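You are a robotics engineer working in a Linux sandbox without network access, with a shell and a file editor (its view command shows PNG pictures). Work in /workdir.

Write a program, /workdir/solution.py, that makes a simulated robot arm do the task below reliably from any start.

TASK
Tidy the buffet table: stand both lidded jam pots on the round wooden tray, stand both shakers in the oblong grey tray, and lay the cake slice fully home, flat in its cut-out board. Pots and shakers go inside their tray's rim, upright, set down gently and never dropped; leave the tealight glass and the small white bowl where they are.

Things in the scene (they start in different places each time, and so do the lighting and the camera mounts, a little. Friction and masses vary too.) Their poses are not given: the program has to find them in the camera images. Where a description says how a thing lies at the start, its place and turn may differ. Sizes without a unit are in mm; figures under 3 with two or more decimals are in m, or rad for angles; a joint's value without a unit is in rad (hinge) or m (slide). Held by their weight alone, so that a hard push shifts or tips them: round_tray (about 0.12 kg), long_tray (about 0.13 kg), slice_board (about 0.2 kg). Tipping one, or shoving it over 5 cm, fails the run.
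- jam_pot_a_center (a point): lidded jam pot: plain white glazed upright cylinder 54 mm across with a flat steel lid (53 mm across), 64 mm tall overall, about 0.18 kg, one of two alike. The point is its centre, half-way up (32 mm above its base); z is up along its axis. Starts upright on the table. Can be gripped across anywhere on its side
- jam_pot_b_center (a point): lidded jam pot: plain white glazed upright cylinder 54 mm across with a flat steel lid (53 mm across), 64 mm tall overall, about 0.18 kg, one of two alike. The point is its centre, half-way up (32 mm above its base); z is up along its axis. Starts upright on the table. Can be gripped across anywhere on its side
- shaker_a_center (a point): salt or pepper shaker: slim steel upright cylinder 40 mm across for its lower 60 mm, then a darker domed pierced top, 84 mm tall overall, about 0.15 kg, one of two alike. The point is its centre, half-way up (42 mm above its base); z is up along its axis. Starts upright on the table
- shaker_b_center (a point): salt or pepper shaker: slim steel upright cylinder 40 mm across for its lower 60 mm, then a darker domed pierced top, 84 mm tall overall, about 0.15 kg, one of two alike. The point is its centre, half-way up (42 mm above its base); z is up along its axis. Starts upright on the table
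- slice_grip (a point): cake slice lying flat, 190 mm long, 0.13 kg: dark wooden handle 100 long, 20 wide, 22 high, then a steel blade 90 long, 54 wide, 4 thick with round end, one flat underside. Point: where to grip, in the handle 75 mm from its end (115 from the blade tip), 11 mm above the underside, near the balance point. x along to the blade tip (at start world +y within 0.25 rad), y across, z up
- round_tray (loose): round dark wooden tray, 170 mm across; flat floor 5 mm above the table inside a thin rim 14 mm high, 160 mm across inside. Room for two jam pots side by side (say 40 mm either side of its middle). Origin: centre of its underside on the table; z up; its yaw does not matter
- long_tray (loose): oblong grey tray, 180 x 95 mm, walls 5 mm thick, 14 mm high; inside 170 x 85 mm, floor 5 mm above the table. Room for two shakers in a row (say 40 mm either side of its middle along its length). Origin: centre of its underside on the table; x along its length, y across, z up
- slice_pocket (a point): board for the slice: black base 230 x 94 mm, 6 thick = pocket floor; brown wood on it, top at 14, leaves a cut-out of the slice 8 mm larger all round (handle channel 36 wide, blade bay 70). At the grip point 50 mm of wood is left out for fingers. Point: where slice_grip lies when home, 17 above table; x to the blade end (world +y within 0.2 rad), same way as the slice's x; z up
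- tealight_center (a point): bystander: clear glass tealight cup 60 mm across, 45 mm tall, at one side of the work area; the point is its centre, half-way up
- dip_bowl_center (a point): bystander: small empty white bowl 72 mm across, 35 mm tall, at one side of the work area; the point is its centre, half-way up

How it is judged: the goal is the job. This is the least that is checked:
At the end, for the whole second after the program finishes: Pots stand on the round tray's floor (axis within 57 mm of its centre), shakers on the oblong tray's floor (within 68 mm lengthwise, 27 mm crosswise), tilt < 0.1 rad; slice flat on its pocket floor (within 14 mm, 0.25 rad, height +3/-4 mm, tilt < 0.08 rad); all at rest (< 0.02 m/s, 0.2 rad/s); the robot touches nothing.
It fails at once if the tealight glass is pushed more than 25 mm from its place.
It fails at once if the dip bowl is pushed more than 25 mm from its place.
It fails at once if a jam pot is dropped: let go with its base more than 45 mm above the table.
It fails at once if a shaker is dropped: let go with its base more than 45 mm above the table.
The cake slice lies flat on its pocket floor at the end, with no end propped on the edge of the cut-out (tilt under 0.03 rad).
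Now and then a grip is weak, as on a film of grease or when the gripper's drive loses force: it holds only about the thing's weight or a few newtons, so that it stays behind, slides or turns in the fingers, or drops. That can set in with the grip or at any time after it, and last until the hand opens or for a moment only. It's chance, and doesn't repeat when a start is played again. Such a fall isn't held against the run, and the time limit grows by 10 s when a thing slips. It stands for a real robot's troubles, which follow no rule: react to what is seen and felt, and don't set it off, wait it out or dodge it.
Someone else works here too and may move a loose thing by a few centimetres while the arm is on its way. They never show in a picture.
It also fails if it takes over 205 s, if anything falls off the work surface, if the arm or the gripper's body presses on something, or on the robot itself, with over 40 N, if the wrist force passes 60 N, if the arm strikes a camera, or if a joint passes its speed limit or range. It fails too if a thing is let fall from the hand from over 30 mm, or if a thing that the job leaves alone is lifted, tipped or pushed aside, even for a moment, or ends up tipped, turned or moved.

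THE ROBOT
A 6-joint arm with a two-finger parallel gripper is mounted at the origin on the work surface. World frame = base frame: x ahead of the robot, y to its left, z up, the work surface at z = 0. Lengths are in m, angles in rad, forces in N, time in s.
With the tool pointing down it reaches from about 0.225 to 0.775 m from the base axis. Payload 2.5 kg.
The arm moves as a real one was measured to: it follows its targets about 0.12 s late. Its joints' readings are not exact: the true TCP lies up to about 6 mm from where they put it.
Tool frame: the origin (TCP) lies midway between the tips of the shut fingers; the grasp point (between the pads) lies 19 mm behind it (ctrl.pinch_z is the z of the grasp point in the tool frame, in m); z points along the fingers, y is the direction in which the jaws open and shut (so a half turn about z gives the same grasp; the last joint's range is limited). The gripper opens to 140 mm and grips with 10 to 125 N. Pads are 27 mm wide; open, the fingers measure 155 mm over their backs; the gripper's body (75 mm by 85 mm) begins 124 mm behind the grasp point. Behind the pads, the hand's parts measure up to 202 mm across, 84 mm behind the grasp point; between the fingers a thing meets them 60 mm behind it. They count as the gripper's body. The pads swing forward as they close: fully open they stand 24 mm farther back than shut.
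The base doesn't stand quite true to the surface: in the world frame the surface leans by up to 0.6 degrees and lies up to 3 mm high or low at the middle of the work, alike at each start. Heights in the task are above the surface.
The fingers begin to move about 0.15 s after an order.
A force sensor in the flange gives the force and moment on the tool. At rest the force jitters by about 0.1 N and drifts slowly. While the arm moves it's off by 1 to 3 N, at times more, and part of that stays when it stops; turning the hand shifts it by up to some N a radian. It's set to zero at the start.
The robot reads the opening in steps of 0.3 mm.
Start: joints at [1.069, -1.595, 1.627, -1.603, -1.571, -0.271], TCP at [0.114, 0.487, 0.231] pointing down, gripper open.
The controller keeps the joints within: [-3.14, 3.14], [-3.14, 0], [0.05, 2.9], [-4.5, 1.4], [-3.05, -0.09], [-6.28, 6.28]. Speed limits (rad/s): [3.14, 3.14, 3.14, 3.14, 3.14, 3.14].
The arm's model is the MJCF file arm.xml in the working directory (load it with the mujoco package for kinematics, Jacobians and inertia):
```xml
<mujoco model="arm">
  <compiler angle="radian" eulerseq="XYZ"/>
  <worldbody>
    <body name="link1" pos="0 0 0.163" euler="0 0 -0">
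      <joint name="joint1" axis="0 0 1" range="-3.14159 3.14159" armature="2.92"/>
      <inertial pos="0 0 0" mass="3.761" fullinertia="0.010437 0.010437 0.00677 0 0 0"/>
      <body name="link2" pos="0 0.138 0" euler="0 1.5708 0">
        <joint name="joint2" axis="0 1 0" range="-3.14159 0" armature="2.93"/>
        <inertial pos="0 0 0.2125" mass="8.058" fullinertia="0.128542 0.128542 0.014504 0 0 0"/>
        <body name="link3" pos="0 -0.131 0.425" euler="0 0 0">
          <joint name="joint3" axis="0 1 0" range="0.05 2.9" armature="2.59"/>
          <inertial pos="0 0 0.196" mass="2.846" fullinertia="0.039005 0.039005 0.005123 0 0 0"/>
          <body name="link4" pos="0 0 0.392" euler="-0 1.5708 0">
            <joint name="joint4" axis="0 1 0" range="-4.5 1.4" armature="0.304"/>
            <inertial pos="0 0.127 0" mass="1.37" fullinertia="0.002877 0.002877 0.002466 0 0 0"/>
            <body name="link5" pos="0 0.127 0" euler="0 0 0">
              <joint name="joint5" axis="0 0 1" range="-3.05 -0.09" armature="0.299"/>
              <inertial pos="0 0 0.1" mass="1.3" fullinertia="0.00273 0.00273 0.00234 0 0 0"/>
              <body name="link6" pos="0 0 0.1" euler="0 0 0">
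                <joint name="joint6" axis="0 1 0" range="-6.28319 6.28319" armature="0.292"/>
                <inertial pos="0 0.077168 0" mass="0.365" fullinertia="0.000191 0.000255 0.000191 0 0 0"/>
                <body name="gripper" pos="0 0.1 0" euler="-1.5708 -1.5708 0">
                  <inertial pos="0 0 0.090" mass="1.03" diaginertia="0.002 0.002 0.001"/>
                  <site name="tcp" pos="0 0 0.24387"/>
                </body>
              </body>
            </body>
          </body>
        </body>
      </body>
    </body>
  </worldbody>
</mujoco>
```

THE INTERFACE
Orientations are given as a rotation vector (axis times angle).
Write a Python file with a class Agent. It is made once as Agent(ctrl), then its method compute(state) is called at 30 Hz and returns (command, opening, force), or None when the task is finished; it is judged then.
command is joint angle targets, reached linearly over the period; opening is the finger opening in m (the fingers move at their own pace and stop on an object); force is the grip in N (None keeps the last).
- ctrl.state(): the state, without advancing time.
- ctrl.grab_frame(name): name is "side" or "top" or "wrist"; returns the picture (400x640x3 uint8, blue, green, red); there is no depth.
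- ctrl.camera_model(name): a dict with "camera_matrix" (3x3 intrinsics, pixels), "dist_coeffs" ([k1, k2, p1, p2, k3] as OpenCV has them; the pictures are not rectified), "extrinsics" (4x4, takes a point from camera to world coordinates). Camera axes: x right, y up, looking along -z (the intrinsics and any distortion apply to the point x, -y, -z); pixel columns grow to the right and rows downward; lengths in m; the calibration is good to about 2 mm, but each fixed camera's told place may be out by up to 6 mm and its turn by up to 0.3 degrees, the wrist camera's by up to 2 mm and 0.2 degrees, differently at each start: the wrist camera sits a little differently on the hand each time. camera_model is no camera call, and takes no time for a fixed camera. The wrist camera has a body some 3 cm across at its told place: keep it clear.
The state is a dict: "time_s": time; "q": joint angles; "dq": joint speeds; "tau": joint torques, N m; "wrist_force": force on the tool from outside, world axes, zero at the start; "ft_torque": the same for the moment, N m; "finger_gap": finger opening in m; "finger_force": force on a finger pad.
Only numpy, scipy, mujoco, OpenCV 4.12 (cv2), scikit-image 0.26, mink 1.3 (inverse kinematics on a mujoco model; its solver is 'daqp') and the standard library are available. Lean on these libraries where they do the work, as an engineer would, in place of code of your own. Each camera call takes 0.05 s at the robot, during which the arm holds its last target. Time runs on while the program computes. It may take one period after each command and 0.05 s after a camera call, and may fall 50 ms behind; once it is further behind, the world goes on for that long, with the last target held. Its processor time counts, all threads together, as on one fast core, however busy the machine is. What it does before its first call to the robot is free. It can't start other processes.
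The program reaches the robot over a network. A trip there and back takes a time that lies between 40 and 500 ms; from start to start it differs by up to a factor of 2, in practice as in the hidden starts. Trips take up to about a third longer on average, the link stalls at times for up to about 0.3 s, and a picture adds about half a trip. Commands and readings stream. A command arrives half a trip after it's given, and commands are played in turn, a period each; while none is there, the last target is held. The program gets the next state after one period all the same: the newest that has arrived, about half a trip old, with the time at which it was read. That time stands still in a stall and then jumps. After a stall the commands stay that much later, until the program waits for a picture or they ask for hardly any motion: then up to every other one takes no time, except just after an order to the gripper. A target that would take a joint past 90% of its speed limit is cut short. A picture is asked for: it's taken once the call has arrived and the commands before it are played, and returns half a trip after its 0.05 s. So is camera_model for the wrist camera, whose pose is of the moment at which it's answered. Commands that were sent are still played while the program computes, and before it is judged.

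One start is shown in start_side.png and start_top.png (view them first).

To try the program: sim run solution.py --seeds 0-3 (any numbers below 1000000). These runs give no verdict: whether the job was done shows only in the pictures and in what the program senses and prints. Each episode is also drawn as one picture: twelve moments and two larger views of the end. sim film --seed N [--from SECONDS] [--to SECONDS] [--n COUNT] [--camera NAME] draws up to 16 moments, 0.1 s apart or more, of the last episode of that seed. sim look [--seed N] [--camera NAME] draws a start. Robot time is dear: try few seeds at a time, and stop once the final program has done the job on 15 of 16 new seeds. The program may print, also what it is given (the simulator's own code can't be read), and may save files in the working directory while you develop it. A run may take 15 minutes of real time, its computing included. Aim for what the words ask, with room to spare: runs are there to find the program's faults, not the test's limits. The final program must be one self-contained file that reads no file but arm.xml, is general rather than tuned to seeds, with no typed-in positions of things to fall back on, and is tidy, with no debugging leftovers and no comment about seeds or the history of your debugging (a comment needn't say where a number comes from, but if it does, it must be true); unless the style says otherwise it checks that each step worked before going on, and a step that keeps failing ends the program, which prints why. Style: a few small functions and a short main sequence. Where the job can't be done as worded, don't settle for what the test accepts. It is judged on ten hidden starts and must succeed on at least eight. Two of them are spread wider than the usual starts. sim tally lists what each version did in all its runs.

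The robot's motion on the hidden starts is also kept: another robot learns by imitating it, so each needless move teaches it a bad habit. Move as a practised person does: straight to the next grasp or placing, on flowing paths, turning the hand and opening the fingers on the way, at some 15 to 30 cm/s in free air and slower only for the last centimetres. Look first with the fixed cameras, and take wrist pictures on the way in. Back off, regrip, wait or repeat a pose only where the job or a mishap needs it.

View /workdir/start_side.png

View /workdir/start_top.png

```bash
cd /workdir; ls -la; cat arm.xml; sim --help; sim run --help; sim look --help; sim film --help; nproc; which python python3; python3 -c "import cv2,mujoco,mink;print(cv2.__version__,mujoco.__version__)"
```

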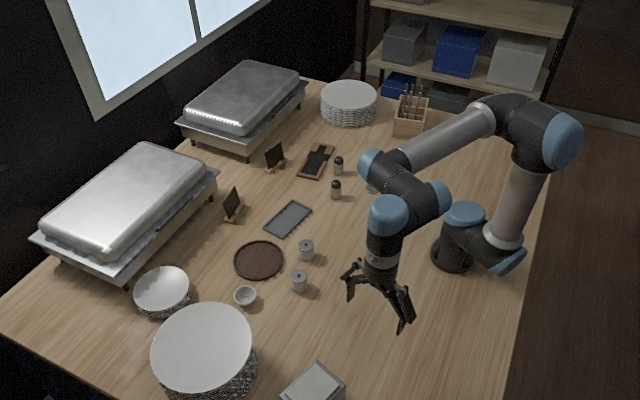

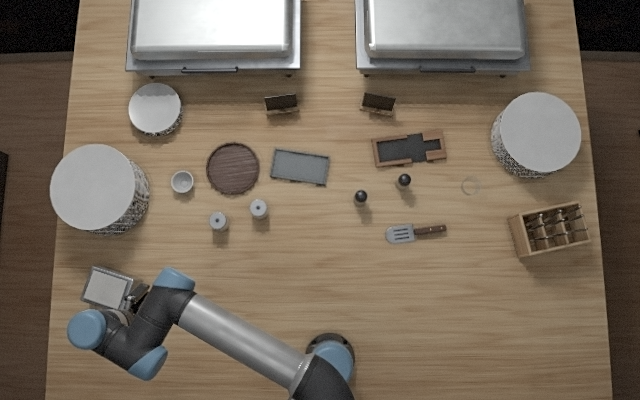

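```text
total 740
drwxr-xr-x  3 agent agent   4096 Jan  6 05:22 .
drwxr-xr-x 23 root  root    4096 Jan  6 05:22 ..
-rw-r--r--  1 agent agent   1910 Jan  1  1970 arm.xml
drwxr-xr-x  2 agent agent   4096 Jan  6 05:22 pics
-rw-r--r--  1 agent agent 383016 Jan  1  1970 start_side.png
-rw-r--r--  1 agent agent 352772 Jan  1  1970 start_top.png
<mujoco model="arm">
  <compiler angle="radian" eulerseq="XYZ"/>
  <worldbody>
    <body name="link1" pos="0 0 0.163" euler="0 0 -0">
      <joint name="joint1" axis="0 0 1" range="-3.14159 3.14159" armature="2.92"/>
      <inertial pos="0 0 0" mass="3.761" fullinertia="0.010437 0.010437 0.00677 0 0 0"/>
      <body name="link2" pos="0 0.138 0" euler="0 1.5708 0">
        <joint name="joint2" axis="0 1 0" range="-3.14159 0" armature="2.93"/>
        <inertial pos="0 0 0.2125" mass="8.058" fullinertia="0.128542 0.128542 0.014504 0 0 0"/>
        <body name="link3" pos="0 -0.131 0.425" euler="0 0 0">
          <joint name="joint3" axis="0 1 0" range="0.05 2.9" armature="2.59"/>
          <inertial pos="0 0 0.196" mass="2.846" fullinertia="0.039005 0.039005 0.005123 0 0 0"/>
          <body name="link4" pos="0 0 0.392" euler="-0 1.5708 0">
            <joint name="joint4" axis="0 1 0" range="-4.5 1.4" armature="0.304"/>
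            <inertial pos="0 0.127 0" mass="1.37" fullinertia="0.002877 0.002877 0.002466 0 0 0"/>
            <body name="link5" pos="0 0.127 0" euler="0 0 0">
              <joint name="joint5" axis="0 0 1" range="-3.05 -0.09" armature="0.299"/>
              <inertial pos="0 0 0.1" mass="1.3" fullinertia="0.00273 0.00273 0.00234 0 0 0"/>
              <body name="link6" pos="0 0 0.1" euler="0 0 0">
                <joint name="joint6" axis="0 1 0" range="-6.28319 6.28319" armature="0.292"/>
                <inertial pos="0 0.077168 0" mass="0.365" fullinertia="0.000191 0.000255 0.000191 0 0 0"/>
                <body name="gripper" pos="0 0.1 0" euler="-1.5708 -1.5708 0">
                  <inertial pos="0 0 0.090" mass="1.03" diaginertia="0.002 0.002 0.001"/>
                  <site name="tcp" pos="0 0 0.24387"/>
                </body>
              </body>
            </body>
          </body>
        </body>
      </body>
    </body>
  </worldbody>
</mujoco>usage: sim [-h] {run,look,film,tally} ...

positional arguments:
  {run,look,film,tally}

options:
  -h, --help            show this help message and exit
usage: sim run [-h] [--seeds SEEDS] [--film] program

positional arguments:
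  program

options:
  -h, --help     show this help message and exit
  --seeds SEEDS
  --film
usage: sim look [-h] [--seed SEED] [--camera CAMERA]

options:
  -h, --help       show this help message and exit
  --seed SEED
  --camera CAMERA
usage: sim film [-h] [--seed SEED] [--from START] [--to STOP] [--n N]
                [--camera CAMERA]

options:
  -h, --help       show this help message and exit
  --seed SEED
  --from START
  --to STOP
  --n N
  --camera CAMERA
4
/bin/python
/bin/python3
4.12.0 3.10.0
```

```bash
cd /workdir; sim look --seed 1; sim look --seed 2 --camera top; sim look --seed 2 --camera wrist; ls -la . pics; sim tally
```

```text
picture: /workdir/pics/look_1.png
picture: /workdir/pics/look_2.png
picture: /workdir/pics/look_3.png
.:
total 740
drwxr-xr-x  3 agent agent   4096 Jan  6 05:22 .
drwxr-xr-x 23 root  root    4096 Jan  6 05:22 ..
-rw-r--r--  1 agent agent   1910 Jan  1  1970 arm.xml
drwxr-xr-x  2 agent agent   4096 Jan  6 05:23 pics
-rw-r--r--  1 agent agent 383016 Jan  1  1970 start_side.png
-rw-r--r--  1 agent agent 352772 Jan  1  1970 start_top.png

pics:
total 1060
drwxr-xr-x 2 agent agent   4096 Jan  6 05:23 .
drwxr-xr-x 3 agent agent   4096 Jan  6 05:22 ..
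-rw-r--r-- 1 agent agent 357049 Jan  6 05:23 look_1.png
-rw-r--r-- 1 agent agent 352224 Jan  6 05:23 look_2.png
-rw-r--r-- 1 agent agent 362780 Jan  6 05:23 look_3.png
no runs yet
```

View /workdir/pics/look_1.png

View /workdir/pics/look_2.png

View /workdir/pics/look_3.png

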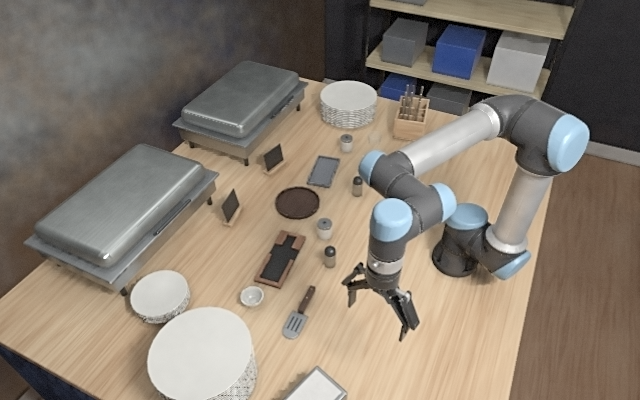

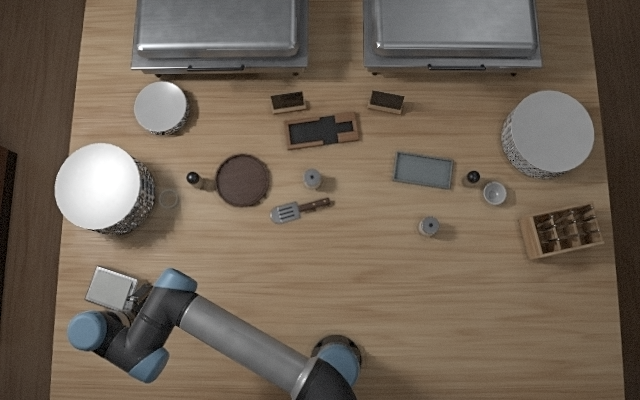

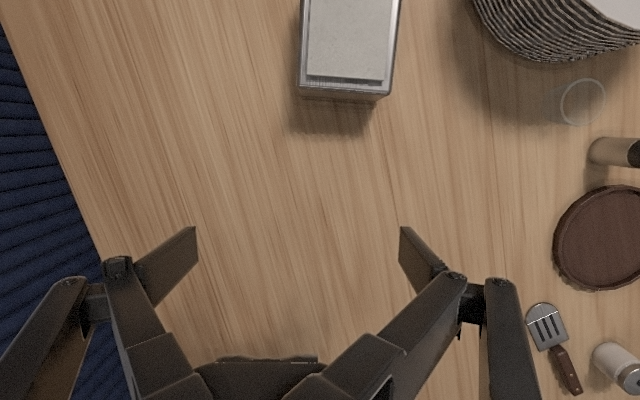

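```bash
cd /workdir; mkdir -p data; cat > probe.py <<'E'
import numpy as np, cv2, pickle, time
class Agent:
    def __init__(s, ctrl):
        s.c=ctrl; s.n=0
        print([a for a in dir(ctrl) if not a.startswith('_')], ctrl.pinch_z)
        print(ctrl.state())
        d={}
        for n in ['top','side','wrist']:
            im=ctrl.grab_frame(n); print(ctrl.state()['time_s']); m=ctrl.camera_model(n); print(n,m,ctrl.state()['time_s']); d[n]=(im,m)
        d['state']=ctrl.state()
        pickle.dump(d,open('data/probe_%d.pkl'%int(time.time()*10),'wb'))
        s.q=np.array(ctrl.state()['q'])
    def compute(s, st):
        s.n+=1
        print(s.n, round(st['time_s'],3), np.round(st['q'],4), round(st['finger_gap'],4), st['finger_force'], np.round(st['wrist_force'],2))
        if s.n>60: return None
        q=s.q.copy(); q[5]+=0.01*min(s.n,20)
        return q, 0.0, 30
E
sim run probe.py --seeds 2
for s in $(seq 0 39); do for c in top side; do p=$(sim look --seed $s --camera $c | sed 's/picture: //'); mv $p data/look_${c}_$s.png; done; done; ls data | wc -l
```

```text
seed 2: ran (4.37 s)
  peaks (forces smoothed over 0.04 s; joint_speed as a share of its limit): {'wrist_N': 0.32, 'joint_speed': 0.09}
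  printed:
    ['Unreachable', 'camera_model', 'grab_frame', 'pinch_z', 'state'] -0.0188
    {'time_s': 0.0, 'q': array([ 1.068708, -1.5945  ,  1.6272  , -1.6035  , -1.5708  , -0.271296]), 'dq': array([-0.00102224, -0.0015108 ,  0.00223241,  0.00133363,  0.00204417,
           -0.00224035]), 'tau': array([ 7.03708023e-02, -2.29295585e+01, -2.36908002e+01, -2.63333444e+00,
           -1.00267641e-03, -4.24367519e-03]), 'wrist_force': array([0., 0., 0.]), 'ft_torque': array([-0.00011353,  0.0010744 ,  0.0008102 ]), 'finger_force': 0.0, 'finger_gap': 0.13992}
    0.25
    top {'camera_matrix': array([[534.52454935,   0.        , 316.9681568 ],
           [  0.        , 534.52454935, 196.02598288],
           [  0.        ,   0.        ,   1.        ]]), 'dist_coeffs': array([-0.08768475,  0.        ,  0.        ,  0.        ,  0.        ]), 'extrinsics': array([[ 0.00235549,  0.9817724 , -0.19004581,  0.18051584],
           [-0.99969323, -0.00237382, -0.02465362,  0.01696686],
           [-0.02465538,  0.19004558,  0.98146563,  1.64514997],
           [ 0.        ,  0.        ,  0.        ,  1.        ]])} 0.25
    0.4833
    side {'camera_matrix': array([[464.46718341,   0.        , 321.00469464],
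           [  0.        , 464.46718341, 208.74199344],
           [  0.        ,   0.        ,   1.        ]]), 'dist_coeffs': array([0.01850504, 0.        , 0.        , 0.        , 0.        ]), 'extrinsics': array([[-0.88213023,  0.33511146, -0.33097819, -0.05350507],
           [-0.47093018, -0.61494496,  0.63250886,  1.09899714],
           [ 0.0084276 ,  0.71382281,  0.70027564,  1.24017226],
           [ 0.        ,  0.        ,  0.        ,  1.        ]])} 0.4833
    0.775
    wrist {'camera_matrix': array([[305.21688265,   0.        , 321.32168515],
           [  0.        , 305.21688265, 200.42501152],
           [  0.        ,   0.        ,   1.        ]]), 'dist_coeffs': array([-0.01112608,  0.        ,  0.        ,  0.        ,  0.        ]), 'extrinsics': array([[ 9.73685665e-01,  2.21958112e-01,  5.16800054e-02,
             1.48063646e-01],
           [-2.27894907e-01,  9.47948476e-01,  2.22390644e-01,
             5.56463927e-01],
           [ 3.71425109e-04, -2.28316192e-01,  9.73586965e-01,
             4.55708689e-01],
           [ 0.00000000e+00,  0.00000000e+00,  0.00000000e+00,
             1.00000000e+00]])} 0.9167
    1 0.917 [ 1.0687 -1.5945  1.6272 -1.6035 -1.5708 -0.2713] 0.1399 0.0 [-0.08 -0.4  -0.13]
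    2 0.958 [ 1.0687 -1.5945  1.6272 -1.6035 -1.5708 -0.2713] 0.1399 0.0 [ 0.1  -0.11  0.22]
    3 0.992 [ 1.0687 -1.5945  1.6272 -1.6035 -1.5708 -0.2713] 0.1399 0.0 [ 0.09  0.09 -0.22]
    4 1.025 [ 1.0687 -1.5945  1.6272 -1.6035 -1.5708 -0.2713] 0.1399 0.0 [-0.04  0.09  0.12]
    5 1.058 [ 1.0687 -1.5945  1.6272 -1.6035 -1.5708 -0.2713] 0.1399 0.0 [-0.14 -0.05 -0.06]
    6 1.092 [ 1.0687 -1.5945  1.6272 -1.6035 -1.5708 -0.2713] 0.1399 0.0 [-0.11 -0.03  0.25]
    7 1.125 [ 1.0687 -1.5945  1.6272 -1.6035 -1.5708 -0.2703] 0.1399 0.0 [-0.12 -0.13  0.03]
    8 1.158 [ 1.0687 -1.5945  1.6272 -1.6035 -1.5708 -0.2672] 0.1399 0.0 [-0.08 -0.26  0.25]
    9 1.192 [ 1.0687 -1.5945  1.6272 -1.6035 -1.5708 -0.262 ] 0.1399 0.0 [-0.25 -0.62  0.5 ]
    10 1.225 [ 1.0687 -1.5945  1.6272 -1.6035 -1.5708 -0.255 ] 0.1391 0.0 [-0.23  0.09  0.35]
    11 1.25 [ 1.0687 -1.5945  1.6272 -1.6035 -1.5708 -0.249 ] 0.1341 0.0 [ 0.03  0.25 -0.29]
    12 1.292 [ 1.0687 -1.5945  1.6272 -1.6035 -1.5708 -0.2382] 0.124 0.0 [ 0.27 -0.35 -0.23]
    13 1.308 [ 1.0687 -1.5945  1.6272 -1.6035 -1.5708 -0.234 ] 0.1198 0.0 [ 0.04 -0.32 -0.3 ]
    14 1.35 [ 1.0687 -1.5945  1.6272 -1.6035 -1.5708 -0.2229] 0.1094 0.0 [-0.23 -0.1  -0.63]
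    15 1.383 [ 1.0687 -1.5945  1.6272 -1.6035 -1.5708 -0.2136] 0.101 0.0 [ 0.42 -0.25 -0.66]
    16 1.425 [ 1.0687 -1.5945  1.6272 -1.6035 -1.5708 -0.2016] 0.0906 0.0 [ 0.25 -0.67 -0.77]
    17 1.458 [ 1.0687 -1.5945  1.6272 -1.6035 -1.5708 -0.1918] 0.0822 0.0 [ 0.65 -0.16 -0.72]
    18 1.492 [ 1.0687 -1.5945  1.6272 -1.6035 -1.5708 -0.1819] 0.0739 0.0 [ 0.28 -0.36 -0.64]
    19 1.517 [ 1.0687 -1.5945  1.6272 -1.6035 -1.5708 -0.1745] 0.0676 0.0 [ 0.44 -0.12 -0.43]
    20 1.558 [ 1.0687 -1.5945  1.6272 -1.6035 -1.5708 -0.162 ] 0.0572 0.0 [-0.01 -0.01 -0.56]
    21 1.592 [ 1.0687 -1.5945  1.6272 -1.6035 -1.5708 -0.1521] 0.049 0.0 [-0.04 -0.03 -0.02]
    22 1.625 [ 1.0687 -1.5945  1.6272 -1.6035 -1.5708 -0.1421] 0.0405 0.0 [-0.22 -0.55 -0.7 ]
    23 1.658 [ 1.0687 -1.5945  1.6272 -1.6035 -1.5708 -0.1321] 0.0323 0.0 [-0.44 -0.6  -0.22]
    24 1.692 [ 1.0687 -1.5945  1.6272 -1.6035 -1.5708 -0.1221] 0.0238 0.0 [-0.3  -0.49 -0.25]
    25 1.725 [ 1.0687 -1.5945  1.6272 -1.6035 -1.5708 -0.1121] 0.0156 0.0 [-0.21 -0.64 -0.55]
    26 1.75 [ 1.0687 -1.5945  1.6272 -1.6035 -1.5708 -0.1046] 0.0093 0.0 [-0.2  -0.69 -0.41]
    27 1.783 [ 1.0687 -1.5945  1.6272 -1.6035 -1.5708 -0.0947] 0.0016 0.0 [-0.13 -0.05 -0.53]
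    28 1.8 [ 1.0687 -1.5945  1.6272 -1.6035 -1.5708 -0.0901] 0.0005 0.0 [-0.36 -0.47 -0.08]
    29 1.858 [ 1.0687 -1.5945  1.6272 -1.6035 -1.5708 -0.0794] 0.0 0.0 [-0.16 -0.59 -0.46]
    30 1.892 [ 1.0687 -1.5945  1.6272 -1.6035 -1.5708 -0.0762] 0.0 0.0 [-0.26 -0.54 -0.18]
    31 1.917 [ 1.0687 -1.5945  1.6272 -1.6035 -1.5708 -0.0746] 0.0 0.0 [-0.14 -0.45  0.06]
    32 1.958 [ 1.0687 -1.5945  1.6272 -1.6035 -1.5708 -0.073 ] 0.0 0.0 [-0.13 -0.23 -0.16]
    33 1.992 [ 1.0687 -1.5945  1.6272 -1.6035 -1.5708 -0.0723] 0.0 0.0 [-0.13 -0.21 -0.25]
    34 2.025 [ 1.0687 -1.5945  1.6272 -1.6035 -1.5708 -0.0719] 0.0 0.0 [ 0.25 -0.2  -0.13]
    35 2.05 [ 1.0687 -1.5945  1.6272 -1.6035 -1.5708 -0.0717] 0.0 0.0 [ 0.2  -0.36 -0.06]
    36 2.083 [ 1.0687 -1.5945  1.6272 -1.6035 -1.5708 -0.0715] 0.0 0.0 [-0.04 -0.4  -0.2 ]
    37 2.117 [ 1.0687 -1.5945  1.6272 -1.6035 -1.5708 -0.0714] 0.0 0.0 [ 0.06 -0.3  -0.18]
    38 2.142 [ 1.0687 -1.5945  1.6272 -1.6035 -1.5708 -0.0714] 0.0 0.0 [ 0.1  -0.55 -0.18]
    39 2.192 [ 1.0687 -1.5945  1.6272 -1.6035 -1.5708 -0.0713] 0.0 0.0 [ 0.07 -0.37  0.02]
    40 2.225 [ 1.0687 -1.5945  1.6272 -1.6035 -1.5708 -0.0713] 0.0 0.0 [-0.04 -0.36  0.02]
    41 2.258 [ 1.0687 -1.5945  1.6272 -1.6035 -1.5708 -0.0713] 0.0 0.0 [-0.02 -0.49 -0.15]
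    42 2.292 [ 1.0687 -1.5945  1.6272 -1.6035 -1.5708 -0.0713] 0.0 0.0 [ 0.13 -0.19 -0.04]
    43 2.325 [ 1.0687 -1.5945  1.6272 -1.6035 -1.5708 -0.0713] 0.0 0.0 [-0.05 -0.56 -0.06]
    44 2.35 [ 1.0687 -1.5945  1.6272 -1.6035 -1.5708 -0.0713] 0.0 0.0 [ 0.01 -0.21 -0.16]
    45 2.392 [ 1.0687 -1.5945  1.6272 -1.6035 -1.5708 -0.0713] 0.0 0.0 [ 0.11 -0.31 -0.23]
    46 2.425 [ 1.0687 -1.5945  1.6272 -1.6035 -1.5708 -0.0713] 0.0 0.0 [ 0.13 -0.09 -0.16]
    47 2.458 [ 1.0687 -1.5945  1.6272 -1.6035 -1.5708 -0.0713] 0.0 0.0 [ 0.1  -0.46 -0.11]
    48 2.475 [ 1.0687 -1.5945  1.6272 -1.6035 -1.5708 -0.0713] 0.0 0.0 [-0.02 -0.46 -0.05]
    49 2.508 [ 1.0687 -1.5945  1.6272 -1.6035 -1.5708 -0.0713] 0.0 0.0 [ 0.01 -0.22 -0.09]
    50 2.558 [ 1.0687 -1.5945  1.6272 -1.6035 -1.5708 -0.0713] 0.0 0.0 [ 0.08 -0.45 -0.04]
    51 2.592 [ 1.0687 -1.5945  1.6272 -1.6035 -1.5708 -0.0713] 0.0 0.0 [ 0.06 -0.39 -0.16]
    52 2.625 [ 1.0687 -1.5945  1.6272 -1.6035 -1.5708 -0.0713] 0.0 0.0 [-0.19 -0.39  0.1 ]
    53 2.658 [ 1.0687 -1.5945  1.6272 -1.6035 -1.5708 -0.0713] 0.0 0.0 [-0.11 -0.22 -0.3 ]
    54 2.683 [ 1.0687 -1.5945  1.6272 -1.6035 -1.5708 -0.0713] 0.0 0.0 [-0.19 -0.14 -0.13]
    55 2.717 [ 1.0687 -1.5945  1.6272 -1.6035 -1.5708 -0.0713] 0.0 0.0 [-0.07 -0.45 -0.26]
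    56 2.758 [ 1.0687 -1.5945  1.6272 -1.6035 -1.5708 -0.0713] 0.0 0.0 [ 0.07 -0.37 -0.1 ]
    57 2.783 [ 1.0687 -1.5945  1.6272 -1.6035 -1.5708 -0.0713] 0.0 0.0 [-0.02 -0.41 -0.2 ]
    58 2.817 [ 1.0687 -1.5945  1.6272 -1.6035 -1.5708 -0.0713] 0.0 0.0 [ 0.1  -0.53 -0.12]
    59 2.858 [ 1.0687 -1.5945  1.6272 -1.6035 -1.5708 -0.0713] 0.0 0.0 [-0.1  -0.31 -0.29]
    60 2.892 [ 1.0687 -1.5945  1.6272 -1.6035 -1.5708 -0.0713] 0.0 0.0 [-0.19 -0.35 -0.27]
    61 2.925 [ 1.0687 -1.5945  1.6272 -1.6035 -1.5708 -0.0713] 0.0 0.0 [-0.13 -0.23 -0.13]
seed 2 drawn, picture: /workdir/pics/film_1_2.png
1 run
81
```

```bash
cd /workdir; cat > mont.py <<'E'
import cv2,numpy as np
for k in range(2):
    ims=[cv2.imread(f'data/look_top_{s}.png')[60:300,70:590] for s in range(k*20,k*20+20)]
    for i,im in enumerate(ims): cv2.putText(im,str(k*20+i),(5,230),0,0.7,(0,0,255),2)
    cv2.imwrite(f'pics/m{k}.png',np.vstack([np.hstack(ims[r*4:r*4+4]) for r in range(5)]))
import pickle,glob
d=pickle.load(open(glob.glob('data/probe*')[0],'rb'))
cv2.imwrite('pics/z.png',cv2.resize(d['top'][0][80:260,130:540],None,fx=4,fy=4,interpolation=cv2.INTER_CUBIC))
print(np.abs(d['top'][0].astype(int)-cv2.imread('data/look_top_2.png')).mean())
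E
python mont.py
```

View /workdir/pics/m0.png

View /workdir/pics/m1.png

View /workdir/pics/z.png

```text
2.48923828125
```

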